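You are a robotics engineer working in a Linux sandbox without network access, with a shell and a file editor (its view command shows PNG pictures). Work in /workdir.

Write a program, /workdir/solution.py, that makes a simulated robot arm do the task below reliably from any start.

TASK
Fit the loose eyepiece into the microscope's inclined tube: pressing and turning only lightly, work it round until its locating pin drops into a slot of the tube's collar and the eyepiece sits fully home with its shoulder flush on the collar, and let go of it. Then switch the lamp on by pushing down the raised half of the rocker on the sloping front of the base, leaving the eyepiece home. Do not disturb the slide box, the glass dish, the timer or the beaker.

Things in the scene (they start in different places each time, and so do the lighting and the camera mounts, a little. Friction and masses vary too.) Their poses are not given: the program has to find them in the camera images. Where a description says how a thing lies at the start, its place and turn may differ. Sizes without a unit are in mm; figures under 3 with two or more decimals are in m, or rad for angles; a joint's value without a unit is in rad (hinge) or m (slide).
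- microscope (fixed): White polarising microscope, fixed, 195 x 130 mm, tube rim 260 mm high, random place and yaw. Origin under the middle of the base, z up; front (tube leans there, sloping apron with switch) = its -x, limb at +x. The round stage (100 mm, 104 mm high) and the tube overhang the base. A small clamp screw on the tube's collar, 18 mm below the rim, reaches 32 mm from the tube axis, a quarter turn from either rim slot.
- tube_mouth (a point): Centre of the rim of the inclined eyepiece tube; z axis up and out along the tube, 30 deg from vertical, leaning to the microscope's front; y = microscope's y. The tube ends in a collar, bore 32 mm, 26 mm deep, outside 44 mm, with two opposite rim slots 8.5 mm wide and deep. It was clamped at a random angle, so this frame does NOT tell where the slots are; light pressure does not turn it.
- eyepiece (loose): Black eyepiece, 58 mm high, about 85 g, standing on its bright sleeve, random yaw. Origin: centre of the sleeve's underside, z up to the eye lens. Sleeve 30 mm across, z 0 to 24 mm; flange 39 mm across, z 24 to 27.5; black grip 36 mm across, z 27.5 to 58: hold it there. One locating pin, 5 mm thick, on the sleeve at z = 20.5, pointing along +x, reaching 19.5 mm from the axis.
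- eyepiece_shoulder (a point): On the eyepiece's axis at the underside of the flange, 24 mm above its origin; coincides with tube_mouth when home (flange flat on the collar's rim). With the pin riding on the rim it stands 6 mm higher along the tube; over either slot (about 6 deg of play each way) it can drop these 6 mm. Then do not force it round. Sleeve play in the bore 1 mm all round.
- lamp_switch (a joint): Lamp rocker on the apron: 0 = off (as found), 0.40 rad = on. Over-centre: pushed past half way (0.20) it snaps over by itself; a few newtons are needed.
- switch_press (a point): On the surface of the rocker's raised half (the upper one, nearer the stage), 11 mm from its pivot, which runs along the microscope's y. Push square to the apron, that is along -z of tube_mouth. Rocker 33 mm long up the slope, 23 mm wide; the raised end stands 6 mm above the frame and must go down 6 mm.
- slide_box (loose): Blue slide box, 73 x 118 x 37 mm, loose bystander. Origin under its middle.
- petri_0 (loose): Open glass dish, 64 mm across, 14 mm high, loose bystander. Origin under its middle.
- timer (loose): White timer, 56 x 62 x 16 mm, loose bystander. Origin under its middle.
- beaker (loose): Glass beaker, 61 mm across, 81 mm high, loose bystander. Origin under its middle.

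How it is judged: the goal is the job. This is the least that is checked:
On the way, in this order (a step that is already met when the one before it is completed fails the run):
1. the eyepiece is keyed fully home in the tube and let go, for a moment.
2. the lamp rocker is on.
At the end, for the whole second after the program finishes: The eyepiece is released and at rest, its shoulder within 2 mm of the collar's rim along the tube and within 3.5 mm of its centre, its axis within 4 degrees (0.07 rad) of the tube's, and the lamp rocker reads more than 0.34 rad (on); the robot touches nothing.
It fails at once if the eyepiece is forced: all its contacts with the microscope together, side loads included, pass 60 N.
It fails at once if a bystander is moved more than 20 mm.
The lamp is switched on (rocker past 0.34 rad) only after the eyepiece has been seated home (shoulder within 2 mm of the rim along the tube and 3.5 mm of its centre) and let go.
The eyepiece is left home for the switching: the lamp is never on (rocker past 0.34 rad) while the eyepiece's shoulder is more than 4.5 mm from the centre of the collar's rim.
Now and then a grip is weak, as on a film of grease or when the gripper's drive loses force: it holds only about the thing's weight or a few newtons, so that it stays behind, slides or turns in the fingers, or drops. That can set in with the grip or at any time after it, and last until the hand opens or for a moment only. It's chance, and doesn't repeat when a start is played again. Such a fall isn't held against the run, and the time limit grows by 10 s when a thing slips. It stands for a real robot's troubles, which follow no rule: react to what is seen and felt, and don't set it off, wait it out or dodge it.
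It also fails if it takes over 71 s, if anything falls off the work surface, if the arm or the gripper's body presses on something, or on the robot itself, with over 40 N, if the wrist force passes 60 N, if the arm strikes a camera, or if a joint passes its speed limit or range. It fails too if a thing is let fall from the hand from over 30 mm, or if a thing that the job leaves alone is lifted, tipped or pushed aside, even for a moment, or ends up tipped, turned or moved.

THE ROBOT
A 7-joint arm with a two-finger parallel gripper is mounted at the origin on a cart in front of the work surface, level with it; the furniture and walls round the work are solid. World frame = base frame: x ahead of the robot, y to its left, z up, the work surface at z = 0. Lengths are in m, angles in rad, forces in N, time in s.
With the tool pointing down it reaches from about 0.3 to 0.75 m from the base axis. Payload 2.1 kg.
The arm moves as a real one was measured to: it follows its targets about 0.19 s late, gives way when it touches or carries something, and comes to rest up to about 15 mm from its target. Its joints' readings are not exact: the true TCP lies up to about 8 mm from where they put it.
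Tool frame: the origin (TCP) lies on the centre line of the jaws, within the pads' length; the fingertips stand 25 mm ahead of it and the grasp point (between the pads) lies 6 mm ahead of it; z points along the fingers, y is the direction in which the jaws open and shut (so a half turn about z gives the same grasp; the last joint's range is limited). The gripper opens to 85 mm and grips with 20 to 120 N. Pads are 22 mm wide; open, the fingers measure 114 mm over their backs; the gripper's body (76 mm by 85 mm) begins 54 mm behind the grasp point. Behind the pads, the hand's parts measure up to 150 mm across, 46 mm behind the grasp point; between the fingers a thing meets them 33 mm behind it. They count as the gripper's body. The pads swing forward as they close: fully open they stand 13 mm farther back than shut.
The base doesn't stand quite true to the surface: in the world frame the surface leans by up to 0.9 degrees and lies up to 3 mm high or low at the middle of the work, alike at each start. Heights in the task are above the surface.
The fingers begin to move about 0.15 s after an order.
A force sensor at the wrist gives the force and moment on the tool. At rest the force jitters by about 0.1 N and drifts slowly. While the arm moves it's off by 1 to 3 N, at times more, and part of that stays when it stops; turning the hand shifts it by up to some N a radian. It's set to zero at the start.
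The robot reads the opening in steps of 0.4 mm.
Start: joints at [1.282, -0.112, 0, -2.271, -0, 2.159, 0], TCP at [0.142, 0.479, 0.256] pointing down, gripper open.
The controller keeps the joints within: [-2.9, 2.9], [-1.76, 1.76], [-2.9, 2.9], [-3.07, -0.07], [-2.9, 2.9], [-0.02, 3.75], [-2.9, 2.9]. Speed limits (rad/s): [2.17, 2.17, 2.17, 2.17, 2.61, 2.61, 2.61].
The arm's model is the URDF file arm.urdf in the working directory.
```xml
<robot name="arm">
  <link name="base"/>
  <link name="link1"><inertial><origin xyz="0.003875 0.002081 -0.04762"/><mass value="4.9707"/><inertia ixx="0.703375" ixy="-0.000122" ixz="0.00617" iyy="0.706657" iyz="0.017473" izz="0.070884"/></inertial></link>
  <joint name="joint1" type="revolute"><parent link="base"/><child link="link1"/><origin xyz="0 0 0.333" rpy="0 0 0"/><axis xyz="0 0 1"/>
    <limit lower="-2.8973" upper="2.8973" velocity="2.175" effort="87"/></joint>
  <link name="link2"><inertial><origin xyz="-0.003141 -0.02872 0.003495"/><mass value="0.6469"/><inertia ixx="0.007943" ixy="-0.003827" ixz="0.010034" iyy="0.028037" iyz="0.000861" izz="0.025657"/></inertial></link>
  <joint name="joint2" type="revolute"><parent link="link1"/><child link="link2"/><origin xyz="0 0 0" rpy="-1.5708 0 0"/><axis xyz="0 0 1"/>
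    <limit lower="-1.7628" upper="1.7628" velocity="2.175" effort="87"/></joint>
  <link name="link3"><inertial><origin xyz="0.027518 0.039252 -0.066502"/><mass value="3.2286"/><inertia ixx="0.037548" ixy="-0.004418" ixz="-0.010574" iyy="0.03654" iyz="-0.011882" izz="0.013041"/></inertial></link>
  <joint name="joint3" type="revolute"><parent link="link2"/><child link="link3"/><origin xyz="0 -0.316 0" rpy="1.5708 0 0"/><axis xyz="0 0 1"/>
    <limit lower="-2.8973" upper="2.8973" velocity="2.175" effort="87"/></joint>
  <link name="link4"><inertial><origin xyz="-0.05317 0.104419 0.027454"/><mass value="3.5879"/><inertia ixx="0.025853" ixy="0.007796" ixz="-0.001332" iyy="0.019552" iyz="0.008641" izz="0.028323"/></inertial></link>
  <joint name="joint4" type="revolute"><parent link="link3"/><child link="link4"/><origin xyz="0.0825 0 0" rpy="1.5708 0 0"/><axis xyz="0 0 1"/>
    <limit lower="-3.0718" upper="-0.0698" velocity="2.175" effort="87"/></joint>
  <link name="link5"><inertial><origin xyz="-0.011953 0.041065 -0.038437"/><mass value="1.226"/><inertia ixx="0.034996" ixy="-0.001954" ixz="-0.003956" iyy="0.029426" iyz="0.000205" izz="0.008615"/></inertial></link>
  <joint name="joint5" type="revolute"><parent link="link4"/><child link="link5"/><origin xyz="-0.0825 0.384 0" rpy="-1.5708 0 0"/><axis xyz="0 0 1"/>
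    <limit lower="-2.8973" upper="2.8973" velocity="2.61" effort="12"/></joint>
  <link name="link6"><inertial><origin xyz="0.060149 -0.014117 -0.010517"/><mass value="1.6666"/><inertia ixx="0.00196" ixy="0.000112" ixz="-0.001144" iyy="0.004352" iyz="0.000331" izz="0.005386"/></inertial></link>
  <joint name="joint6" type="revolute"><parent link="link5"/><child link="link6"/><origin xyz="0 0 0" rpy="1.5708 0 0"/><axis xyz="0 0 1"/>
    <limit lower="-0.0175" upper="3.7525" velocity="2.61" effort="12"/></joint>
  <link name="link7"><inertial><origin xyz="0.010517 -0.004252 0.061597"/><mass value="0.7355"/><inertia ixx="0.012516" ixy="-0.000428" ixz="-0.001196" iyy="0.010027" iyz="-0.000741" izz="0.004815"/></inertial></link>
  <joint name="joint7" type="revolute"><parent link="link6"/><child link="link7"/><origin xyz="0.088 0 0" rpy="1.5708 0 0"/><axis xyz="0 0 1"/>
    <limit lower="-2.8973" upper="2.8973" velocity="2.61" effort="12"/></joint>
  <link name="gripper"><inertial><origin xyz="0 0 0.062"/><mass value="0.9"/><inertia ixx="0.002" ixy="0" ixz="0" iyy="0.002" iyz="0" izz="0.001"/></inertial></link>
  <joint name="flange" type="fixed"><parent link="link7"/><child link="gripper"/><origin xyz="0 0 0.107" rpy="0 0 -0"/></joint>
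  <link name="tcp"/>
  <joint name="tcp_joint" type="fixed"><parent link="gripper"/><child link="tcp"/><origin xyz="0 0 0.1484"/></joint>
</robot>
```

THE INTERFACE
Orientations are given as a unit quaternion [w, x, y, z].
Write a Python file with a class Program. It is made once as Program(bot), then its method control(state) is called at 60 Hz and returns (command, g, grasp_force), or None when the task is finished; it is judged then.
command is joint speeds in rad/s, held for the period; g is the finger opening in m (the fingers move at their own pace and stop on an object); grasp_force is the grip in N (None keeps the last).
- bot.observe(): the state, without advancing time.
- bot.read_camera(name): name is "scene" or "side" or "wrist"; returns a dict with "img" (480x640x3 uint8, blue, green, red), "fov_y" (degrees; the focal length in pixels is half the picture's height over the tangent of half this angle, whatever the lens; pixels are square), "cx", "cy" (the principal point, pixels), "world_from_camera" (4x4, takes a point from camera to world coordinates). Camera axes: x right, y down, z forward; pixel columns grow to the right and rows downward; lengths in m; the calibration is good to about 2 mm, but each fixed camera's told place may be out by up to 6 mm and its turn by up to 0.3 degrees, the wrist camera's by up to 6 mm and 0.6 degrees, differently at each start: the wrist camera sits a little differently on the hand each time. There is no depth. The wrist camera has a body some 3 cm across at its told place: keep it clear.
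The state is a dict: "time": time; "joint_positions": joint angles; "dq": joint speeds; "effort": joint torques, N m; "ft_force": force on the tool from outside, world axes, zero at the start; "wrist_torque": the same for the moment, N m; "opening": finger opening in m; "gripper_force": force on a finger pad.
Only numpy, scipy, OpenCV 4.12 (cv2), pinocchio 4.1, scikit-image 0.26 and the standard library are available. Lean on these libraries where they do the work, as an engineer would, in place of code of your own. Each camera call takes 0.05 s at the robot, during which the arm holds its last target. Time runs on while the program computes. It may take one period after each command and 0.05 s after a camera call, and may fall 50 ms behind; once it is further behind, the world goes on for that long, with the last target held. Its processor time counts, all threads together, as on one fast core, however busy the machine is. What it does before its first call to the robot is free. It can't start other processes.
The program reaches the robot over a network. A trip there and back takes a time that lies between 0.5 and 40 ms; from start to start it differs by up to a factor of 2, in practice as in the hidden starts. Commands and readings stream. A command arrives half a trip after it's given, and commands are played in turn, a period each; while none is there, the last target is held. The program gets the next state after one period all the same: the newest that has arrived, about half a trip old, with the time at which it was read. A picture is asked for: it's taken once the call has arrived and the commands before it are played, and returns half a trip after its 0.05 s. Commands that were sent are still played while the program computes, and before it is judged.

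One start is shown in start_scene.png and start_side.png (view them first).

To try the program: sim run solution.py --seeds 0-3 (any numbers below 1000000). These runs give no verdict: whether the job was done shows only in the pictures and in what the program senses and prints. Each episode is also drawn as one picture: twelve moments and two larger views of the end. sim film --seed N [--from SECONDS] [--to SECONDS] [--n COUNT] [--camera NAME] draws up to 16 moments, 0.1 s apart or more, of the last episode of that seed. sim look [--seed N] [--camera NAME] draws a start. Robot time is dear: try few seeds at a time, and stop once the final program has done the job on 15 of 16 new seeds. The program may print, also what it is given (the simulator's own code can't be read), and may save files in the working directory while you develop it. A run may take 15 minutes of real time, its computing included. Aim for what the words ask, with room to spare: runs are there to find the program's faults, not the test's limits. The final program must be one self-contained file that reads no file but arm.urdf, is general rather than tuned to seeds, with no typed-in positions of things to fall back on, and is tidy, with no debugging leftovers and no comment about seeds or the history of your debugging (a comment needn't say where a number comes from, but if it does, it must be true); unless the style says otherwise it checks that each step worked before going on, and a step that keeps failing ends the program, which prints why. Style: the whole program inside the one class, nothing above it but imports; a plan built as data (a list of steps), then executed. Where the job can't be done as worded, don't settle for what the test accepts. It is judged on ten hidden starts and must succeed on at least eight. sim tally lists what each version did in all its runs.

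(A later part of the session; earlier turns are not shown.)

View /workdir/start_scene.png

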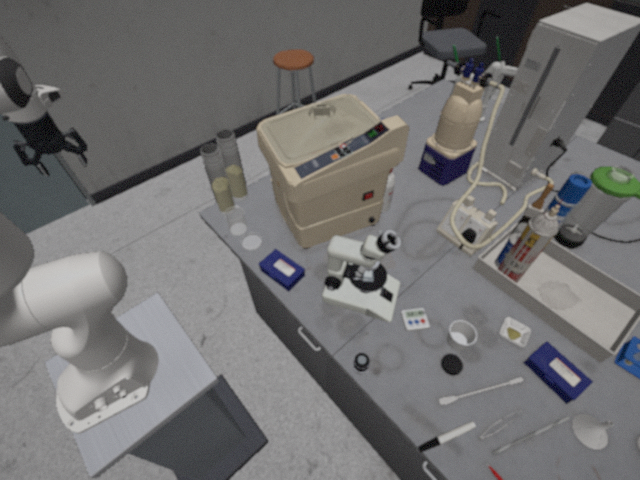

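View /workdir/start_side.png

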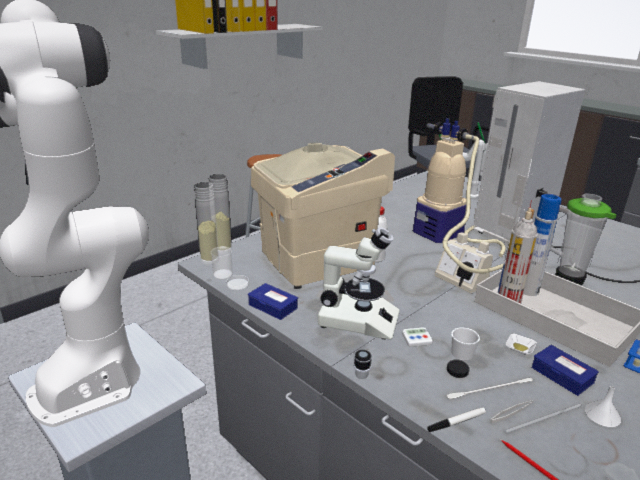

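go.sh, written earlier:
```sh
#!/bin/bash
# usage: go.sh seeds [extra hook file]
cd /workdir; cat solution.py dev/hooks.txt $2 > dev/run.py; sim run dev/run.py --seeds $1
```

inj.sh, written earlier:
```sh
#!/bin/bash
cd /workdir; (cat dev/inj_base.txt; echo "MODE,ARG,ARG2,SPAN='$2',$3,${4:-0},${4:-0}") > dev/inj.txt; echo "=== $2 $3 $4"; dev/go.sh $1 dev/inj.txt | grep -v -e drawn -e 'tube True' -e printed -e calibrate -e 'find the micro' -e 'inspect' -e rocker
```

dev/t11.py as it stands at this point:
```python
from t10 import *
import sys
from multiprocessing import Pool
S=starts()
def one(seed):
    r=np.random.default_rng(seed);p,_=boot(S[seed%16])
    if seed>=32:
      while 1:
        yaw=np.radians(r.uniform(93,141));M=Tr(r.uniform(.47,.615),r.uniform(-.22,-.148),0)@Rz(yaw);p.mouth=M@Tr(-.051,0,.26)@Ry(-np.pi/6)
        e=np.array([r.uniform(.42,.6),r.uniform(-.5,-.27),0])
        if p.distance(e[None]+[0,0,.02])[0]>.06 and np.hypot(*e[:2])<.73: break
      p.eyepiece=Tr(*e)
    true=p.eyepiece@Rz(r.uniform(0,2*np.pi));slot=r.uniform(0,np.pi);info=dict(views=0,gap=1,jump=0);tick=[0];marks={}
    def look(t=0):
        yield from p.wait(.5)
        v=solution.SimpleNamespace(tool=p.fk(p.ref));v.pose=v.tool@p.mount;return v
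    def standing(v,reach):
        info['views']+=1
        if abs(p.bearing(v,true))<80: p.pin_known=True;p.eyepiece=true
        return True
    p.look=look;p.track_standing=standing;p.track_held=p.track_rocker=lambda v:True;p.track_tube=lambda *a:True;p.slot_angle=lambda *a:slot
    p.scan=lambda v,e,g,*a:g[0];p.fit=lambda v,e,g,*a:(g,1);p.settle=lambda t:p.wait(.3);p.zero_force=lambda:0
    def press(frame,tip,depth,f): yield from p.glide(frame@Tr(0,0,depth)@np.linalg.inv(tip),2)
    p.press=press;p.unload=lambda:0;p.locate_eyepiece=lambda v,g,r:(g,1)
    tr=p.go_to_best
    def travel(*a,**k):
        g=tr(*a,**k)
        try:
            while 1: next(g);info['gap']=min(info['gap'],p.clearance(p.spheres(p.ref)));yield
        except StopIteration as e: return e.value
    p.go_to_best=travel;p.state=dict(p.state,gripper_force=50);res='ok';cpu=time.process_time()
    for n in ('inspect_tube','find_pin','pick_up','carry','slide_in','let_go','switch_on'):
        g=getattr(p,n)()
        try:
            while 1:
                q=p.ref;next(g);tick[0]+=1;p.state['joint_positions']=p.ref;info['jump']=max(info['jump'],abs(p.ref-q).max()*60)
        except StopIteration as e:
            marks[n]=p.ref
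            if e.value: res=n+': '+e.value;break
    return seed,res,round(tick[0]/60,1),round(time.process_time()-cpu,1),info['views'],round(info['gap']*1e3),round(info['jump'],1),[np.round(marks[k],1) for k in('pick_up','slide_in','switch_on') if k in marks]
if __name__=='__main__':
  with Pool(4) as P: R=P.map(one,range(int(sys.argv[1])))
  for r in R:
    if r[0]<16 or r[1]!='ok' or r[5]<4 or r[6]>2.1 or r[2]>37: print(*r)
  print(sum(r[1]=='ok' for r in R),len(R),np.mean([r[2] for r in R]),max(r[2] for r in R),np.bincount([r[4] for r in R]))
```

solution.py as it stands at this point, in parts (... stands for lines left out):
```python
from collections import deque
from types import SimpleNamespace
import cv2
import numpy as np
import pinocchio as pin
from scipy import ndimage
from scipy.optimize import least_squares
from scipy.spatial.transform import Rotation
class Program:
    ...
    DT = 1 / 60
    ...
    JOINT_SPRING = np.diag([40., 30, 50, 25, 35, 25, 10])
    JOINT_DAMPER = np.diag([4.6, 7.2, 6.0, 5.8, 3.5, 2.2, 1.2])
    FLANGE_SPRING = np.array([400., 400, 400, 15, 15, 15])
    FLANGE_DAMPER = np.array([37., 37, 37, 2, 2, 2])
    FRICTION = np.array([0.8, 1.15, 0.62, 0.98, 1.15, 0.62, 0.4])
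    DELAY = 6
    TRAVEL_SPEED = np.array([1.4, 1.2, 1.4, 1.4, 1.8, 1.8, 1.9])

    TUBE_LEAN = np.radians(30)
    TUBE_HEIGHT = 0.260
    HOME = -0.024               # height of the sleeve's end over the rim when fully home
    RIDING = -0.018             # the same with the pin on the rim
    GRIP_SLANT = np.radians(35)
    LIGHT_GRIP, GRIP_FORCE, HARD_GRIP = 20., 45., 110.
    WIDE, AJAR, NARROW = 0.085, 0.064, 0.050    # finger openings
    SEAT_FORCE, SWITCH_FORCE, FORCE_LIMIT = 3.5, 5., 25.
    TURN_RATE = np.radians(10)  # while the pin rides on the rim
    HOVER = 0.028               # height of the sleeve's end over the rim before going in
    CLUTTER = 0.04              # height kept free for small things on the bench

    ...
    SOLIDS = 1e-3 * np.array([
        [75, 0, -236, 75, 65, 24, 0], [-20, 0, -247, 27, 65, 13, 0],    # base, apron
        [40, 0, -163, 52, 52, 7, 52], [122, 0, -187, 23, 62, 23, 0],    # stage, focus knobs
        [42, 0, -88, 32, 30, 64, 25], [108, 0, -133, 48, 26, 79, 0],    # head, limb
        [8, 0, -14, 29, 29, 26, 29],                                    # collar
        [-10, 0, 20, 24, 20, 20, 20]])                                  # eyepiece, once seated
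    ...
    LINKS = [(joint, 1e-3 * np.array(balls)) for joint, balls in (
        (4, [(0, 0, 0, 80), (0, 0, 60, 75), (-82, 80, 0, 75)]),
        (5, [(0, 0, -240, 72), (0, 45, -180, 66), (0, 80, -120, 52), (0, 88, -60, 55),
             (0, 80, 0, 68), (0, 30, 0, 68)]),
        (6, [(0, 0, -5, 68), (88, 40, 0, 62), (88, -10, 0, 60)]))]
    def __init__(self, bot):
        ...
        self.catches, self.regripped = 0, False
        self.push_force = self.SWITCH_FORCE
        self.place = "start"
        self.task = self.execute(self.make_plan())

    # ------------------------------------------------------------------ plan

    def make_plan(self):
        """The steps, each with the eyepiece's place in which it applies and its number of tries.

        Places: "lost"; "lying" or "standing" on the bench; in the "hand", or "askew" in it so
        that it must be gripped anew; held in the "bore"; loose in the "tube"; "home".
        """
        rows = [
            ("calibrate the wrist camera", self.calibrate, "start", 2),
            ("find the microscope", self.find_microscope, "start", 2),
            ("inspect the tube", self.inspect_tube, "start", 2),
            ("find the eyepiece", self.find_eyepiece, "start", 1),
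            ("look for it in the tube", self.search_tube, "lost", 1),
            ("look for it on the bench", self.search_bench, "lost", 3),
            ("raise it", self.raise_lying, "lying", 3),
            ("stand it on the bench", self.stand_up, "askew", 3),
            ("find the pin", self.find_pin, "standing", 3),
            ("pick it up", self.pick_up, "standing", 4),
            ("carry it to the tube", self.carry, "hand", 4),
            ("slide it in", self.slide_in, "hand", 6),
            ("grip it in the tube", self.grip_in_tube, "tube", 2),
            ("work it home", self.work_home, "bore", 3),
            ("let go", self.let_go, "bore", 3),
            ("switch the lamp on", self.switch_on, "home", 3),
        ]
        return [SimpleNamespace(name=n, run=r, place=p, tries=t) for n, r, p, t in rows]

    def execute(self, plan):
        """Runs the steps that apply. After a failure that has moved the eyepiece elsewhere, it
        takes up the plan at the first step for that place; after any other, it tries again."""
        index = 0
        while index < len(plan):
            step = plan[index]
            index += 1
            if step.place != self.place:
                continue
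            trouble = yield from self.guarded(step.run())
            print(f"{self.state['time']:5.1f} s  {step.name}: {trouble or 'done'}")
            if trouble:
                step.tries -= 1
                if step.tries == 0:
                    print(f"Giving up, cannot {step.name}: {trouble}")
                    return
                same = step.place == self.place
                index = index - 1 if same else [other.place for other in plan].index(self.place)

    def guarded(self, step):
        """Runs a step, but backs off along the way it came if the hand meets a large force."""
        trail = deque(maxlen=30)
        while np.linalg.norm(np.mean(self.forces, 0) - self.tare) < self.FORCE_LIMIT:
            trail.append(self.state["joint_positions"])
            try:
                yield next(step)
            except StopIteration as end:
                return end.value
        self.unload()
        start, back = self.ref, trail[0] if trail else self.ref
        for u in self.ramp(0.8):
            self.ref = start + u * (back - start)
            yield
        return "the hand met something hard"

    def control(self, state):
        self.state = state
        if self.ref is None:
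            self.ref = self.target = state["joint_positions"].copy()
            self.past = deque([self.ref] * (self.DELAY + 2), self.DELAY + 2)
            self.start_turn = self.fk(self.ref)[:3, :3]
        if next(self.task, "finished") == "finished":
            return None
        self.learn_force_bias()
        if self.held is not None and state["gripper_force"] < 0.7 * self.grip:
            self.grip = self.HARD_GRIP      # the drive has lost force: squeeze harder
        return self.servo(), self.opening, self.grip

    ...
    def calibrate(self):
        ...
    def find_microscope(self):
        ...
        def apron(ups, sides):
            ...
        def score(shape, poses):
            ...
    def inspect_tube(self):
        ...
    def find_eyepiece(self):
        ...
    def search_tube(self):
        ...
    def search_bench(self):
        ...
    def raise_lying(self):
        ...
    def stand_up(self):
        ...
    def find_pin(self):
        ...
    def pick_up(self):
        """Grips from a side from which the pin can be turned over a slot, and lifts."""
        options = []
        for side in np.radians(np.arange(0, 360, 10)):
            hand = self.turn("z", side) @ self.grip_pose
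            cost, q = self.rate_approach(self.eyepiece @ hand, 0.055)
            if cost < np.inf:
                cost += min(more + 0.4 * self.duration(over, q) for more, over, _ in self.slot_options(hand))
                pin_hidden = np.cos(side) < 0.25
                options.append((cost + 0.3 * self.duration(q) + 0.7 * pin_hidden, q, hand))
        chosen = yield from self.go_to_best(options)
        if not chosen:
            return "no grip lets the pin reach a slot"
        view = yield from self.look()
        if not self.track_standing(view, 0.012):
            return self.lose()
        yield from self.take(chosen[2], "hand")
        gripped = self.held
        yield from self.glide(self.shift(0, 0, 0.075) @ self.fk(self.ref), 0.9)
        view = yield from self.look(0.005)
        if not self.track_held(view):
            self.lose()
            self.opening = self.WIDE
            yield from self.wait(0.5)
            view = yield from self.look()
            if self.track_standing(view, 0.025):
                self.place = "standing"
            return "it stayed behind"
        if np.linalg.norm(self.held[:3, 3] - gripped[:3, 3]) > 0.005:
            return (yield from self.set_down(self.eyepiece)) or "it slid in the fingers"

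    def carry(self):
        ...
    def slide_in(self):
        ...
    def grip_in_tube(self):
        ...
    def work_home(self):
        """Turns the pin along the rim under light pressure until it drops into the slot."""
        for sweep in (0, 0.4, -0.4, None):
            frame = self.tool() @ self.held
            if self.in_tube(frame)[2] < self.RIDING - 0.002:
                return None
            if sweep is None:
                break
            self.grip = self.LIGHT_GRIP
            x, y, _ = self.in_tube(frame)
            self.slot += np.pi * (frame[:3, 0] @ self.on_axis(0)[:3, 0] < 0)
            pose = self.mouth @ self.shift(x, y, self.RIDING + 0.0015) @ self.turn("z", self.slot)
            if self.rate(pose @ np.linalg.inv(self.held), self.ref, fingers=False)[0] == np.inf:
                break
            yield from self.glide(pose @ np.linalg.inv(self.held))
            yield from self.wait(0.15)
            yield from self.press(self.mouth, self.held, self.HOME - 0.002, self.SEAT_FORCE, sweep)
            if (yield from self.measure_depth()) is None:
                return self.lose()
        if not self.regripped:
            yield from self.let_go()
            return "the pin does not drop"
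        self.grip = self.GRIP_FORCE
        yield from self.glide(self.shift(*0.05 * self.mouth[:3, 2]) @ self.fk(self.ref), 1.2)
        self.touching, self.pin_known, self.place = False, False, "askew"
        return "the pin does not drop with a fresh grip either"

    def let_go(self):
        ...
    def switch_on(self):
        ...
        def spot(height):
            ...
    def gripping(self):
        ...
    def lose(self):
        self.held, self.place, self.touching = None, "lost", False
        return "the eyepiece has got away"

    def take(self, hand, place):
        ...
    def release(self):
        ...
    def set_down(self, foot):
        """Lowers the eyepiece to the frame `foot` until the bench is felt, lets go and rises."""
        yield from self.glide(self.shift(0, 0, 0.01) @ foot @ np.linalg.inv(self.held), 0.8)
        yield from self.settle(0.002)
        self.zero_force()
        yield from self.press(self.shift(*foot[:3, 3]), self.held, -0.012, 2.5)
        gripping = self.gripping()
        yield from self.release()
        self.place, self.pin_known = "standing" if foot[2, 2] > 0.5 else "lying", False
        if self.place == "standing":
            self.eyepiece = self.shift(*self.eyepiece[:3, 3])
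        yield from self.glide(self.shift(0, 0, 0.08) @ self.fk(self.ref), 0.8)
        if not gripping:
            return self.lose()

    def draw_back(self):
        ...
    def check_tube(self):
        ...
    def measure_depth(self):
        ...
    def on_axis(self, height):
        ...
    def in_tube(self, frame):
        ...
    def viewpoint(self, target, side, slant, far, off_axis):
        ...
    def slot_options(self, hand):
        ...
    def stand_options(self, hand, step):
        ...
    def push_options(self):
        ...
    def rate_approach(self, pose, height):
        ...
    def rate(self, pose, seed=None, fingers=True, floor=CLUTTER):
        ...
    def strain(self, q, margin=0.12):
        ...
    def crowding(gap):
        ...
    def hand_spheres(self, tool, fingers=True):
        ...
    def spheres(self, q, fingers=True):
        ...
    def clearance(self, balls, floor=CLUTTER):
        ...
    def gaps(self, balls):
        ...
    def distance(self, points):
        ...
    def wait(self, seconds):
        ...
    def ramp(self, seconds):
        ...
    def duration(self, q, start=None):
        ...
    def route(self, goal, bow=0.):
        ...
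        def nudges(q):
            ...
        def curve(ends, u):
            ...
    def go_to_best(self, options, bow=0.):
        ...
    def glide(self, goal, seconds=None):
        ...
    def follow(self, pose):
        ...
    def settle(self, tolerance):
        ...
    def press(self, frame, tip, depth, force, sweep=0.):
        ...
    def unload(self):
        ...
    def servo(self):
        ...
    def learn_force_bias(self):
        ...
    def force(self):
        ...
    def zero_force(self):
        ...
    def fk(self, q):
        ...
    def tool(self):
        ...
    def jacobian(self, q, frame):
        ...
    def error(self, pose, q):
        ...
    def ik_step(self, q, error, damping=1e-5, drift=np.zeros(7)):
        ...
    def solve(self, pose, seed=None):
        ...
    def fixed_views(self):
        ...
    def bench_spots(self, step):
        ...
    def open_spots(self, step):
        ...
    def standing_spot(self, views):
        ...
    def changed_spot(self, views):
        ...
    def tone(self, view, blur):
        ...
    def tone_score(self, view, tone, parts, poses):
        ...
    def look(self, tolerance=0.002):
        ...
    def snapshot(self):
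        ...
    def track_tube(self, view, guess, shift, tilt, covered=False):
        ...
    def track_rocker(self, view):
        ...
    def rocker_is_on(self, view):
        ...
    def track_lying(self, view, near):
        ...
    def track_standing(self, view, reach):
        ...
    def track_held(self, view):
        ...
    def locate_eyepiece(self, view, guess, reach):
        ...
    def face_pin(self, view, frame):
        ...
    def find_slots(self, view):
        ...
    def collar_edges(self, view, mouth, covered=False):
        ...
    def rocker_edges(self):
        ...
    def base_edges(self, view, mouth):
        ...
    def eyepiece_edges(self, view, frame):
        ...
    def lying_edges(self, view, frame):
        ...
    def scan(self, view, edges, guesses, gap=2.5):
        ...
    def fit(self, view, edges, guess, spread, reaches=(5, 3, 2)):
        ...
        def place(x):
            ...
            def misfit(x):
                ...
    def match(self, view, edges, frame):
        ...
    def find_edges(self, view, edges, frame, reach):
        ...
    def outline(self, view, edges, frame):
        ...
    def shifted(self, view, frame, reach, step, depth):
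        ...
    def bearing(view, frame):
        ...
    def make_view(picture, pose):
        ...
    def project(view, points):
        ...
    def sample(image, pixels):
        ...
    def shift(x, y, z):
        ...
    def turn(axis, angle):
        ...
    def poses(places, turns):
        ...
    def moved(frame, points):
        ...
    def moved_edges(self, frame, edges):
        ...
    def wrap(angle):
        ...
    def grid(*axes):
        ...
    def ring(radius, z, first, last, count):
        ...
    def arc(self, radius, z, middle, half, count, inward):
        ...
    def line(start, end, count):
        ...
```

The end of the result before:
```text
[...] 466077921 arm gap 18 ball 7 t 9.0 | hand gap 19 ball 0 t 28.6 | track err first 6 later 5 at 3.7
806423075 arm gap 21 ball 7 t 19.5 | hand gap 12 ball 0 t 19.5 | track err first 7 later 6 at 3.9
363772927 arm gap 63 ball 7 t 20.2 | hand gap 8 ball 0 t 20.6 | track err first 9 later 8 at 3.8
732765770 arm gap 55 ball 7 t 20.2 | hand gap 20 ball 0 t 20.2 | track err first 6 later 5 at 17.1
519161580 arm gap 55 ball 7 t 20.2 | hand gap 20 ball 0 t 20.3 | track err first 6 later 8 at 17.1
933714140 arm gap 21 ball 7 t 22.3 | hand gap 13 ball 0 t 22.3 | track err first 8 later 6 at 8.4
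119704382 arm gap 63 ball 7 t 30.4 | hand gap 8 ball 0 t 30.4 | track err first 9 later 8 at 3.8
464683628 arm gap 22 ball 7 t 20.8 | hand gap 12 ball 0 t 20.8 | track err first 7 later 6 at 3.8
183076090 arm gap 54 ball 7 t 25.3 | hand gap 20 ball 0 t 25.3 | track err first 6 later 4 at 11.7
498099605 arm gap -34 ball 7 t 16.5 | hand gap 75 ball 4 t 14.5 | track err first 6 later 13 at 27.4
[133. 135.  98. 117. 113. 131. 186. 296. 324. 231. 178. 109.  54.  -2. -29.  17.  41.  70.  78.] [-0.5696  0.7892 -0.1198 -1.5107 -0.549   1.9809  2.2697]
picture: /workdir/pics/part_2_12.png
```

```bash
cd /workdir; python3 - <<'E'
exec(open('/workdir/dev/ed.py').read())
sect('    def make_plan','    def guarded','''    def make_plan(self):
        """The steps. Each has the eyepiece's place in which it applies and a number of tries.

        Places: "lost"; "lying" or "standing" on the bench; in the "hand", or "askew" in it so
        that it must be gripped anew; held in the "bore"; loose in the "tube"; "home".
        """
        rows = [
            ("calibrate the wrist camera", self.calibrate, "start", 2),
            ("find the microscope", self.find_microscope, "start", 2),
            ("inspect the tube", self.inspect_tube, "start", 2),
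            ("find the eyepiece", self.find_eyepiece, "start", 1),
            ("look for it in the tube", self.search_tube, "lost", 1),
            ("look for it on the bench", self.search_bench, "lost", 3),
            ("raise it", self.raise_lying, "lying", 3),
            ("stand it on the bench", self.stand_up, "askew", 3),
            ("find the pin", self.find_pin, "standing", 3),
            ("pick it up", self.pick_up, "standing", 4),
            ("carry it to the tube", self.carry, "hand", 4),
            ("slide it in", self.slide_in, "hand", 6),
            ("grip it in the tube", self.grip_in_tube, "tube", 2),
            ("work it home", self.work_home, "bore", 3),
            ("let go", self.let_go, "bore", 3),
            ("switch the lamp on", self.switch_on, "home", 3),
        ]
        return [SimpleNamespace(name=n, run=r, place=p, tries=t) for n, r, p, t in rows]

    def execute(self, plan):
        """Runs the steps that apply. A step that fails is tried again, unless the eyepiece's
        place has changed: then the plan is taken up at the first step for the new place."""
        index = 0
        while index < len(plan):
            step = plan[index]
            if step.place != self.place:
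                index += 1
                continue
            trouble = yield from self.guarded(step.run())
            print(f"{self.state['time']:5.1f} s  {step.name}: {trouble or 'done'}")
            if not trouble:
                index += 1
                continue
            step.tries -= 1
            if step.tries == 0:
                print(f"Giving up, cannot {step.name}: {trouble}")
                return
            if self.place != step.place:
                index = [other.place for other in plan].index(self.place)

''')
sect('    def guarded','    def control','''    def guarded(self, step):
        """Runs a step, but backs off the way it came if the hand or the arm meets something."""
        trail = deque([self.state["joint_positions"]], 40)
        while True:
            lag = np.linalg.norm(self.error(self.tool(), self.past[self.DELAY])[:3])
            if lag > 0.025 or np.linalg.norm(np.mean(self.forces, 0) - self.tare) > self.FORCE_LIMIT:
                break
            trail.append(self.state["joint_positions"])
            try:
                yield next(step)
            except StopIteration as end:
                return end.value
        self.unload()
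        start = self.ref
        for u in self.ramp(1.2):
            self.ref = start + u * (trail[0] - start)
            yield
        self.touching = False
        return "the arm met something in its way"

''')
rep("    LIGHT_GRIP, GRIP_FORCE, HARD_GRIP = 20., 45., 110.","    GRIP_FORCE, HARD_GRIP = 45., 110.")
rep("            self.grip = self.LIGHT_GRIP\n","")
rep("        self.grip = self.GRIP_FORCE\n        yield from self.glide(self.shift(*0.05","        yield from self.glide(self.shift(*0.05")
rep('''        self.place, self.pin_known = "standing" if foot[2, 2] > 0.5 else "lying", False
        if self.place == "standing":
            self.eyepiece = self.shift(*self.eyepiece[:3, 3])
''','''        self.place = "standing" if foot[2, 2] > 0.5 else "lying"
        if self.place == "standing":
            yaw = np.arctan2(self.eyepiece[1, 0], self.eyepiece[0, 0])
            self.eyepiece = self.shift(*self.eyepiece[:3, 3]) @ self.turn("z", yaw)
''')
rep('''        self.held, self.place, self.touching = None, "lost", False
''','''        self.held, self.place, self.touching = None, "lost", False
''')
rep('''            if self.track_standing(view, 0.025):
                self.place = "standing"
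            return "it stayed behind"''','''            if self.track_standing(view, 0.025):
                self.place = "standing"
            return "it slipped out of the fingers"''')
save()
E
cd dev; python3 - <<'E'
s=open('t11.py').read()
s=s.replace("p.track_tube=lambda *a:True;p.slot_angle=lambda *a:slot","p.track_tube=lambda *a,**k:True;p.find_slots=lambda *a:setattr(p,'slot',p.slot or slot);p.snapshot=look;p.rocker_is_on=lambda v:True")
s=s.replace("def press(frame,tip,depth,f): yield from p.glide(frame@Tr(0,0,depth)@np.linalg.inv(tip),2)","def press(frame,tip,depth,f):\n        h=(np.linalg.inv(frame)@p.fk(p.ref)@tip)[2,3];yield from p.glide(Tr(*frame[:3,2]*(depth-h))@p.fk(p.ref),2)")
s=s.replace("if r[0]<16 or","if")
open('t11.py','w').write(s)
E
OPENBLAS_NUM_THREADS=1 python3 t11.py 600 | tail -30
```

```text
multiprocessing.pool.RemoteTraceback: 
"""
Traceback (most recent call last):
  File "/workdir/dev/t11.py", line 37, in one
    q=p.ref;next(g);tick[0]+=1;p.state['joint_positions']=p.ref;info['jump']=max(info['jump'],abs(p.ref-q).max()*60)
            ~~~~^^^
  File "/workdir/solution.py", line 471, in let_go
    yield from self.check_tube()
  File "/workdir/solution.py", line 558, in check_tube
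    self.eyepiece, self.place = self.face_pin(view, frame), "home" if flush else "tube"
                                ~~~~~~~~~~~~~^^^^^^^^^^^^^
  File "/workdir/solution.py", line 1083, in face_pin
    blue, green, red = cv2.split(view.colour.astype(np.float32))
                                 ^^^^^^^^^^^
AttributeError: 'types.SimpleNamespace' object has no attribute 'colour'
"""

The above exception was the direct cause of the following exception:

Traceback (most recent call last):
  File "/workdir/dev/t11.py", line 43, in <module>
    with Pool(4) as P: R=P.map(one,range(int(sys.argv[1])))
                         ~~~~~^^^^^^^^^^^^^^^^^^^^^^^^^^^^^
AttributeError: 'types.SimpleNamespace' object has no attribute 'colour'
```

```bash
cd /workdir; cat dev/t11.py; cat dev/inj.sh; cat dev/go.sh; wc -l solution.py; sed -n 1,420p solution.py
```

```bash
cd /workdir; sed -n 420,850p solution.py
```

```bash
cd /workdir; sed -n 850,1300p solution.py
```

```text
from t10 import *
import sys
from multiprocessing import Pool
S=starts()
def one(seed):
    r=np.random.default_rng(seed);p,_=boot(S[seed%16])
    if seed>=32:
      while 1:
        yaw=np.radians(r.uniform(93,141));M=Tr(r.uniform(.47,.615),r.uniform(-.22,-.148),0)@Rz(yaw);p.mouth=M@Tr(-.051,0,.26)@Ry(-np.pi/6)
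        e=np.array([r.uniform(.42,.6),r.uniform(-.5,-.27),0])
        if p.distance(e[None]+[0,0,.02])[0]>.06 and np.hypot(*e[:2])<.73: break
      p.eyepiece=Tr(*e)
    true=p.eyepiece@Rz(r.uniform(0,2*np.pi));slot=r.uniform(0,np.pi);info=dict(views=0,gap=1,jump=0);tick=[0];marks={}
    def look(t=0):
        yield from p.wait(.5)
        v=solution.SimpleNamespace(tool=p.fk(p.ref));v.pose=v.tool@p.mount;return v
    def standing(v,reach):
        info['views']+=1
        if abs(p.bearing(v,true))<80: p.pin_known=True;p.eyepiece=true
        return True
    p.look=look;p.track_standing=standing;p.track_held=p.track_rocker=lambda v:True;p.track_tube=lambda *a,**k:True;p.find_slots=lambda *a:setattr(p,'slot',p.slot or slot);p.snapshot=look;p.rocker_is_on=lambda v:True
    p.scan=lambda v,e,g,*a:g[0];p.fit=lambda v,e,g,*a:(g,1);p.settle=lambda t:p.wait(.3);p.zero_force=lambda:0
    def press(frame,tip,depth,f):
        h=(np.linalg.inv(frame)@p.fk(p.ref)@tip)[2,3];yield from p.glide(Tr(*frame[:3,2]*(depth-h))@p.fk(p.ref),2)
    p.press=press;p.unload=lambda:0;p.locate_eyepiece=lambda v,g,r:(g,1)
    tr=p.go_to_best
    def travel(*a,**k):
        g=tr(*a,**k)
        try:
            while 1: next(g);info['gap']=min(info['gap'],p.clearance(p.spheres(p.ref)));yield
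        except StopIteration as e: return e.value
    p.go_to_best=travel;p.state=dict(p.state,gripper_force=50);res='ok';cpu=time.process_time()
    for n in ('inspect_tube','find_pin','pick_up','carry','slide_in','let_go','switch_on'):
        g=getattr(p,n)()
        try:
            while 1:
                q=p.ref;next(g);tick[0]+=1;p.state['joint_positions']=p.ref;info['jump']=max(info['jump'],abs(p.ref-q).max()*60)
        except StopIteration as e:
            marks[n]=p.ref
            if e.value: res=n+': '+e.value;break
    return seed,res,round(tick[0]/60,1),round(time.process_time()-cpu,1),info['views'],round(info['gap']*1e3),round(info['jump'],1),[np.round(marks[k],1) for k in('pick_up','slide_in','switch_on') if k in marks]
if __name__=='__main__':
  with Pool(4) as P: R=P.map(one,range(int(sys.argv[1])))
  for r in R:
    if r[1]!='ok' or r[5]<4 or r[6]>2.1 or r[2]>37: print(*r)
  print(sum(r[1]=='ok' for r in R),len(R),np.mean([r[2] for r in R]),max(r[2] for r in R),np.bincount([r[4] for r in R]))
#!/bin/bash
cd /workdir; (cat dev/inj_base.txt; echo "MODE,ARG,ARG2,SPAN='$2',$3,${4:-0},${4:-0}") > dev/inj.txt; echo "=== $2 $3 $4"; dev/go.sh $1 dev/inj.txt | grep -v -e drawn -e 'tube True' -e printed -e calibrate -e 'find the micro' -e 'inspect' -e rocker
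#!/bin/bash
# usage: go.sh seeds [extra hook file]
cd /workdir; cat solution.py dev/hooks.txt $2 > dev/run.py; sim run dev/run.py --seeds $1
1288 solution.py
from collections import deque
from types import SimpleNamespace

import cv2
import numpy as np
import pinocchio as pin
from scipy import ndimage
from scipy.optimize import least_squares
from scipy.spatial.transform import Rotation


class Program:
    """Keys the eyepiece into the microscope's tube, then switches the lamp on.

    The tube may lean away from the robot, where a hand in line with it cannot reach, so the
    eyepiece is held aslant. The wrist camera finds the pin and the slots first, and the side to
    grip from is chosen so that the arm can turn the pin over a slot.

    Frames are 4x4 matrices. `mouth` is the tube_mouth frame. An eyepiece frame has its origin
    under the sleeve and z along the axis. Shapes are written in mm, everything else in SI units.
    Steps are generators that yield once a period and return None, or the reason they failed.
    """

    DT = 1 / 60

    # The arm's servo, identified from logged motion: springs and dampers at the joints and at
    # the flange, dry friction in the joints, and a delay in periods.
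    JOINT_SPRING = np.diag([40., 30, 50, 25, 35, 25, 10])
    JOINT_DAMPER = np.diag([4.6, 7.2, 6.0, 5.8, 3.5, 2.2, 1.2])
    FLANGE_SPRING = np.array([400., 400, 400, 15, 15, 15])
    FLANGE_DAMPER = np.array([37., 37, 37, 2, 2, 2])
    FRICTION = np.array([0.8, 1.15, 0.62, 0.98, 1.15, 0.62, 0.4])
    DELAY = 6
    TRAVEL_SPEED = np.array([1.4, 1.2, 1.4, 1.4, 1.8, 1.8, 1.9])

    TUBE_LEAN = np.radians(30)
    TUBE_HEIGHT = 0.260
    HOME = -0.024               # height of the sleeve's end over the rim when fully home
    RIDING = -0.018             # the same with the pin on the rim
    GRIP_SLANT = np.radians(35)
    GRIP_FORCE, HARD_GRIP = 45., 110.
    WIDE, AJAR, NARROW = 0.085, 0.064, 0.050    # finger openings
    SEAT_FORCE, SWITCH_FORCE, FORCE_LIMIT = 3.5, 5., 25.
    TURN_RATE = np.radians(10)  # while the pin rides on the rim
    HOVER = 0.028               # height of the sleeve's end over the rim before going in
    CLUTTER = 0.04              # height kept free for small things on the bench

    # The microscope as upright rounded prisms about the tube mouth (x towards the limb):
    # centre, half sizes, corner radius.
    SOLIDS = 1e-3 * np.array([
        [75, 0, -236, 75, 65, 24, 0], [-20, 0, -247, 27, 65, 13, 0],    # base, apron
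        [40, 0, -163, 52, 52, 7, 52], [122, 0, -187, 23, 62, 23, 0],    # stage, focus knobs
        [42, 0, -88, 32, 30, 64, 25], [108, 0, -133, 48, 26, 79, 0],    # head, limb
        [8, 0, -14, 29, 29, 26, 29],                                    # collar
        [-10, 0, 20, 24, 20, 20, 20]])                                  # eyepiece, once seated

    # Spheres round the arm's outer links: joint number, then centre in its frame and radius.
    LINKS = [(joint, 1e-3 * np.array(balls)) for joint, balls in (
        (4, [(0, 0, 0, 80), (0, 0, 60, 75), (-82, 80, 0, 75)]),
        (5, [(0, 0, -240, 72), (0, 45, -180, 66), (0, 80, -120, 52), (0, 88, -60, 55),
             (0, 80, 0, 68), (0, 30, 0, 68)]),
        (6, [(0, 0, -5, 68), (88, 40, 0, 62), (88, -10, 0, 60)]))]

    def __init__(self, bot):
        self.bot = bot
        self.model = pin.buildModelFromUrdf("arm.urdf")
        self.data = self.model.createData()
        self.tcp_id, self.flange_id = (self.model.getFrameId(n) for n in ("tcp", "gripper"))
        self.apron = self.shift(-0.0194, 0, -0.2297)
        self.upright = self.turn("y", self.TUBE_LEAN)
        self.rocker = self.upright @ self.apron @ self.turn("y", -self.TUBE_LEAN)
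        self.stand_off = self.shift(0.022, 0, -0.07)
        self.grip_pose = (self.shift(0, 0, 0.046) @ self.turn("y", self.GRIP_SLANT + np.pi)
                          @ self.shift(0, 0, -0.012))

        self.state = self.ref = self.target = self.past = self.start_turn = None
        self.opening, self.grip = self.WIDE, self.GRIP_FORCE
        self.integral, self.preload = np.zeros(7), np.zeros(3)
        self.touching = False
        self.bias_fit = [1e-2 * np.eye(3), np.zeros(3)]
        self.tare, self.forces = np.zeros(3), deque([np.zeros(3)], 8)

        self.told_mount = self.mount = None   # the wrist camera in the tool frame
        self.first_views = None               # the fixed cameras' pictures at the start
        self.mouth = None                     # the tube's frame
        self.slot = self.slot_votes = 0.      # a slot's angle in it, and the evidence for it
        self.eyepiece = None                  # the eyepiece's frame in the world, when loose
        self.held = None                      # its frame in the tool's, when gripped
        self.pin_known = False                # whether that frame's x axis is along the pin
        self.free_spot = None                 # where it stood at the start
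        self.catches, self.regripped = 0, False
        self.push_force = self.SWITCH_FORCE
        self.place = "start"
        self.task = self.execute(self.make_plan())

    # ------------------------------------------------------------------ plan

    def make_plan(self):
        """The steps. Each has the eyepiece's place in which it applies and a number of tries.

        Places: "lost"; "lying" or "standing" on the bench; in the "hand", or "askew" in it so
        that it must be gripped anew; held in the "bore"; loose in the "tube"; "home".
        """
        rows = [
            ("calibrate the wrist camera", self.calibrate, "start", 2),
            ("find the microscope", self.find_microscope, "start", 2),
            ("inspect the tube", self.inspect_tube, "start", 2),
            ("find the eyepiece", self.find_eyepiece, "start", 1),
            ("look for it in the tube", self.search_tube, "lost", 1),
            ("look for it on the bench", self.search_bench, "lost", 3),
            ("raise it", self.raise_lying, "lying", 3),
            ("stand it on the bench", self.stand_up, "askew", 3),
            ("find the pin", self.find_pin, "standing", 3),
            ("pick it up", self.pick_up, "standing", 4),
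            ("carry it to the tube", self.carry, "hand", 4),
            ("slide it in", self.slide_in, "hand", 6),
            ("grip it in the tube", self.grip_in_tube, "tube", 2),
            ("work it home", self.work_home, "bore", 3),
            ("let go", self.let_go, "bore", 3),
            ("switch the lamp on", self.switch_on, "home", 3),
        ]
        return [SimpleNamespace(name=n, run=r, place=p, tries=t) for n, r, p, t in rows]

    def execute(self, plan):
        """Runs the steps that apply. A step that fails is tried again, unless the eyepiece's
        place has changed: then the plan is taken up at the first step for the new place."""
        index = 0
        while index < len(plan):
            step = plan[index]
            if step.place != self.place:
                index += 1
                continue
            trouble = yield from self.guarded(step.run())
            print(f"{self.state['time']:5.1f} s  {step.name}: {trouble or 'done'}")
            if not trouble:
                index += 1
                continue
            step.tries -= 1
            if step.tries == 0:
                print(f"Giving up, cannot {step.name}: {trouble}")
                return
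            if self.place != step.place:
                index = [other.place for other in plan].index(self.place)

    def guarded(self, step):
        """Runs a step, but backs off the way it came if the hand or the arm meets something."""
        trail = deque([self.state["joint_positions"]], 40)
        while True:
            lag = np.linalg.norm(self.error(self.tool(), self.past[self.DELAY])[:3])
            if lag > 0.025 or np.linalg.norm(np.mean(self.forces, 0) - self.tare) > self.FORCE_LIMIT:
                break
            trail.append(self.state["joint_positions"])
            try:
                yield next(step)
            except StopIteration as end:
                return end.value
        self.unload()
        start = self.ref
        for u in self.ramp(1.2):
            self.ref = start + u * (trail[0] - start)
            yield
        self.touching = False
        return "the arm met something in its way"

    def control(self, state):
        self.state = state
        if self.ref is None:
            self.ref = self.target = state["joint_positions"].copy()
            self.past = deque([self.ref] * (self.DELAY + 2), self.DELAY + 2)
            self.start_turn = self.fk(self.ref)[:3, :3]
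        if next(self.task, "finished") == "finished":
            return None
        self.learn_force_bias()
        if self.held is not None and state["gripper_force"] < 0.7 * self.grip:
            self.grip = self.HARD_GRIP      # the drive has lost force: squeeze harder
        return self.servo(), self.opening, self.grip

    # ------------------------------------------------------------------ steps

    def calibrate(self):
        """Finds how the wrist camera sits on the hand from the outline of the open pads."""
        yield
        picture = self.bot.read_camera("wrist")
        self.told_mount = np.linalg.inv(self.tool()) @ picture["world_from_camera"]
        view = self.make_view(picture, self.told_mount)
        pad = np.vstack([self.line((-11, 49, 7.7), (-11, 44.5, 7.7), 8),
                         self.line((-4, 42.6, 11.6), (5, 42.6, 11.6), 10),
                         self.line((11, 42.6, 3), (11, 42.6, -10), 10),
                         self.line((-11, 44.1, -24), (-11, 44.1, 2), 12),
                         self.line((-11, 45, -26), (-11, 48.5, -26), 6)])
        edges = np.vstack([pad, pad * [1, -1, 1, -1, 1, -1, 1]])
        pads = self.scan(view, edges, self.shifted(view, np.eye(4), 0.009, 0.0008, 0.003))
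        pads, match = self.fit(view, edges, pads, [0.004] * 3 + [0.005] * 3)
        if match < 0.7:
            return "the finger pads are not seen"
        self.mount = np.linalg.inv(pads) @ self.told_mount

    def find_microscope(self):
        """Places the microscope roughly by its black and white parts in the fixed cameras."""
        yield
        self.first_views = views = self.fixed_views()

        def apron(ups, sides):
            return [(-19 + 0.866 * s, y, 31 + 0.5 * s) for s in ups for y in sides]

        parts = [(-1, self.ring(40, 104, 70, 290, 10) + (39, 0, 0)),
                 (-1, apron((-12, 0, 12), (-7, 7))),
                 (-0.5, [(123, -42, 74), (123, 42, 74)]), (-0.5, [(9, 0, 244)]),
                 (1, apron((-22, 0, 22), (-52, -28, 28, 52))),
                 (1, [(x, y, 42) for x in (26, 56, 86, 136) for y in (-48, 48)]),
                 (1, [(x, y, 195) for x in (70, 100, 130) for y in (-12, 12)])]
        tones = [self.tone(view, 1.5) for view in views]

        def score(shape, poses):
            return np.mean([self.tone_score(v, t, shape, poses) for v, t in zip(views, tones)], 0)

        spots = self.bench_spots(0.01)
        stage = [(-1, self.ring(35, 104, 0, 315, 8))]
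        spots = spots[np.argsort(-score(stage, spots))[:250]]
        poses = (spots[:, None] + self.grid([0], [0], np.radians(range(0, 360, 15)))).reshape(-1, 3)
        poses[:, :2] -= 0.039 * np.c_[np.cos(poses[:, 2]), np.sin(poses[:, 2])]
        for step in (0.004, 0.0015, 0):
            scores = score(parts, poses)
            x, y, yaw = best = poses[scores.argmax()]
            span = np.arange(-4, 5) * step
            poses = best + self.grid(span, span, 10 * span)
        if scores.max() < 2.6:
            return "no microscope in the pictures"
        self.mouth = (self.shift(x, y, self.TUBE_HEIGHT) @ self.turn("z", yaw)
                      @ self.turn("y", -self.TUBE_LEAN))

    def inspect_tube(self):
        """Measures the tube's place, its direction and its slots with the wrist camera."""
        level = self.mouth @ self.upright
        options = [self.rate(self.viewpoint(level, np.radians(side * a), 0.6, 0.24, 0.52))
                   for side in (1, -1) for a in (120, 135, 150)]
        if not (yield from self.go_to_best(options, bow=0.2)):
            return "no viewpoint can be reached"
        view = yield from self.look()
        collar = self.collar_edges(view, self.mouth)
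        mouth = self.scan(view, collar, self.shifted(view, self.mouth, 0.024, 0.0012, 0.012))
        mouth, _ = self.fit(view, collar, mouth, [0.01] * 3 + [1e-4] * 3)
        tilt = np.radians(np.arange(-4, 4.1, 0.4))
        turns = self.poses(np.zeros(3), self.grid(tilt, tilt, np.radians(range(-9, 10, 3))))
        guesses = mouth @ self.upright @ turns @ self.upright.T
        mouth = self.scan(view, self.base_edges(view, mouth), guesses)
        if not self.track_tube(view, mouth, 0.005, 0.03):
            return "the collar is not seen"
        self.find_slots(view)

    def find_eyepiece(self):
        """Places the standing eyepiece roughly from the fixed cameras."""
        yield
        spot = self.standing_spot(self.first_views)
        if spot is None:
            return "no standing eyepiece in the pictures"
        self.eyepiece = self.free_spot = self.shift(*spot)
        self.place = "standing"

    def search_tube(self):
        """If the eyepiece was lost over the tube, looks whether it has dropped in."""
        self.opening = self.AJAR
        if np.linalg.norm(self.in_tube(self.tool())) < 0.1:
            yield from self.draw_back()
            yield from self.check_tube()

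    def search_bench(self):
        """Clears the fixed cameras' view, finds what has changed and takes a close look at it."""
        self.opening, self.pin_known = self.WIDE, False
        pan = np.arctan2(self.mouth[1, 3], self.mouth[0, 3]) + 0.7
        folded = np.array([pan, -0.45, 0, -2.15, 0, 1.7, 0.5 * self.ref[6]])
        if not (yield from self.go_to_best([(0, folded)])):
            return "the arm cannot get out of the way"
        yield from self.settle(0.01)
        views = self.fixed_views()
        spot = self.changed_spot(views)
        spot = self.standing_spot(views) if spot is None else spot
        if spot is None:
            return "the eyepiece is nowhere to be seen"
        options = [self.rate(self.viewpoint(self.shift(*spot), side, slant, 0.29, 0.3))
                   for side, slant in self.grid(np.radians(range(0, 360, 30)), [0.3, 0.6])]
        if not (yield from self.go_to_best([(c + 0.5 * self.duration(q), q) for c, q in options], 0.1)):
            return "the eyepiece is out of reach"
        view = yield from self.look()
        self.eyepiece = self.shift(*spot)
        if self.track_lying(view, spot):
            self.place = "lying"
        elif self.track_standing(view, 0.045):
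            self.place = "standing"
        else:
            return "the eyepiece neither lies on its side nor stands on its sleeve"

    def raise_lying(self):
        """Grips the fallen eyepiece, if possible leaning towards its lens so as to stand it up."""
        self.opening = self.NARROW
        options = []
        for cant, slant, roll in self.grid([0, -0.2, 0.2], np.radians([55, 68, 82, 100, 120]), [0, np.pi]):
            hand = (self.shift(0, 0, 0.045) @ self.turn("z", cant) @ self.turn("y", slant + np.pi)
                    @ self.turn("z", roll) @ self.shift(0, 0, -0.018))
            cost, q = self.rate_approach(self.eyepiece @ hand, 0.085)
            if cost < np.inf:
                cost += 8 * abs(cant) + min(option[0] for option in self.stand_options(hand, 45))
                options.append((cost + 0.3 * self.duration(q), q, hand))
        chosen = yield from self.go_to_best(options)
        if not chosen:
            return "it lies where it cannot be gripped"
        view = yield from self.look()
        before = self.eyepiece
        if not self.track_lying(view, self.moved(before, np.array([[0, 0, 0.04]]))[0]):
            self.place = "lost"
            return "it has rolled away"
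        if np.linalg.norm(self.eyepiece[:3, 3] - before[:3, 3]) > 0.012:
            return "it is still rolling"
        yield from self.take(chosen[2], "askew")
        yield from self.glide(self.shift(0, 0, 0.09) @ self.fk(self.ref), 0.9)
        if not self.gripping():
            return self.lose()

    def stand_up(self):
        """Sets the eyepiece down where it stood at the start, if possible on its sleeve."""
        chosen = yield from self.go_to_best(self.stand_options(np.linalg.inv(self.held), 15))
        if not chosen:
            return "the bench cannot be reached with this grip"
        if not self.gripping():
            return self.lose()
        trouble = yield from self.set_down(chosen[2])
        return "it could only be laid down for a better grip" if self.place == "lying" else trouble

    def find_pin(self):
        """Looks at the standing eyepiece from one side after another until the pin shows."""
        self.opening = self.WIDE
        unseen = np.radians(np.arange(0, 360, 5))
        for attempt in range(4):
            if self.pin_known:
                return None
            foot = self.shift(*self.eyepiece[:3, 3])
            options = []
            for side in np.radians(np.arange(0, 360, 15)):
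                gain = np.sum(np.cos(unseen - side) > 0.2)
                poses = [self.shift(0, 0, 0.055) @ foot @ self.turn("z", side) @ self.grip_pose]
                if attempt:
                    poses += [self.viewpoint(foot @ self.shift(0, 0, 0.02), side, 0.72, far, 0.6)
                              for far in (0.25, 0.32)]
                for cost, q in map(self.rate, poses if gain else []):
                    options.append((cost + 0.3 * self.duration(q) - 0.15 * gain, q, side))
            chosen = yield from self.go_to_best(options)
            if not chosen:
                break
            view = yield from self.look()
            if not self.track_standing(view, 0.025):
                self.place = "lost"
                return "the eyepiece does not stand where it should"
            unseen = unseen[np.cos(unseen - chosen[2]) <= 0.2]
        return None if self.pin_known else "the pin does not show"

    def pick_up(self):
        """Grips from a side from which the pin can be turned over a slot, and lifts."""
        options = []
        for side in np.radians(np.arange(0, 360, 10)):
            hand = self.turn("z", side) @ self.grip_pose
            cost, q = self.rate_approach(self.eyepiece @ hand, 0.055)
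            if cost < np.inf:
                cost += min(more + 0.4 * self.duration(over, q) for more, over, _ in self.slot_options(hand))
                pin_hidden = np.cos(side) < 0.25
                options.append((cost + 0.3 * self.duration(q) + 0.7 * pin_hidden, q, hand))
        chosen = yield from self.go_to_best(options)
        if not chosen:
            return "no grip lets the pin reach a slot"
        view = yield from self.look()
        if not self.track_standing(view, 0.012):
            return self.lose()
        yield from self.take(chosen[2], "hand")
        gripped = self.held
        yield from self.glide(self.shift(0, 0, 0.075) @ self.fk(self.ref), 0.9)
        view = yield from self.look(0.005)
        if not self.track_held(view):
            self.lose()
            self.opening = self.WIDE
            yield from self.wait(0.5)
            view = yield from self.look()
            if self.track_standing(view, 0.025):
                self.place = "standing"
            return "it slipped out of the fingers"
        if np.linalg.norm(self.held[:3, 3] - gripped[:3, 3]) > 0.005:
            return (yield from self.set_down(self.eyepiece)) or "it slid in the fingers"

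    def carry(self):
        """Brings the sleeve over the mouth with the pin towards a slot."""
        chosen = yield from self.go_to_best(self.slot_options(np.linalg.inv(self.held)))
        if not chosen:
            self.place = "askew"
            return "no slot can be reached with this grip"
        self.slot, self.regripped = chosen[2], False
        view = yield from self.look()
        if not self.track_held(view):
            return self.lose()
        collar = self.collar_edges(view, self.mouth)
        mouth = self.scan(view, collar, self.shifted(view, self.mouth, 0.009, 0.0007, 0.004))
        if not self.track_tube(view, mouth, 0.005, 0.01):
            return "the collar is not seen"
        self.find_slots(view)

    def slide_in(self):
        """Lines the sleeve up on the bore by eye and presses it in lightly. Each time it catches
        on the rim it aims a little differently, first along the camera's line of sight."""
        sight = self.in_tube(self.tool() @ self.mount) @ (1, 1j, 0)
        aim = 0.0014 * sight / abs(sight) * (0, 1, -1, 1j, -1j)[self.catches % 5]
        for _ in range(3):
            pose = (self.shift(*self.mouth[:3, :2] @ (aim.real, aim.imag)) @ self.on_axis(0.005)
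                    @ np.linalg.inv(self.held))
            if self.rate(pose, self.ref, fingers=False)[0] == np.inf:
                self.place = "askew"
                return "it has turned too far in the fingers"
            yield from self.glide(pose)
            view = yield from self.look(0.0003)
            if not self.track_held(view):
                return self.lose()
            self.track_tube(view, self.mouth, 0.002, 0.003)
            if abs(self.in_tube(view.tool @ self.held) @ (1, 1j, 0) - aim) < 0.0005:
                break
```

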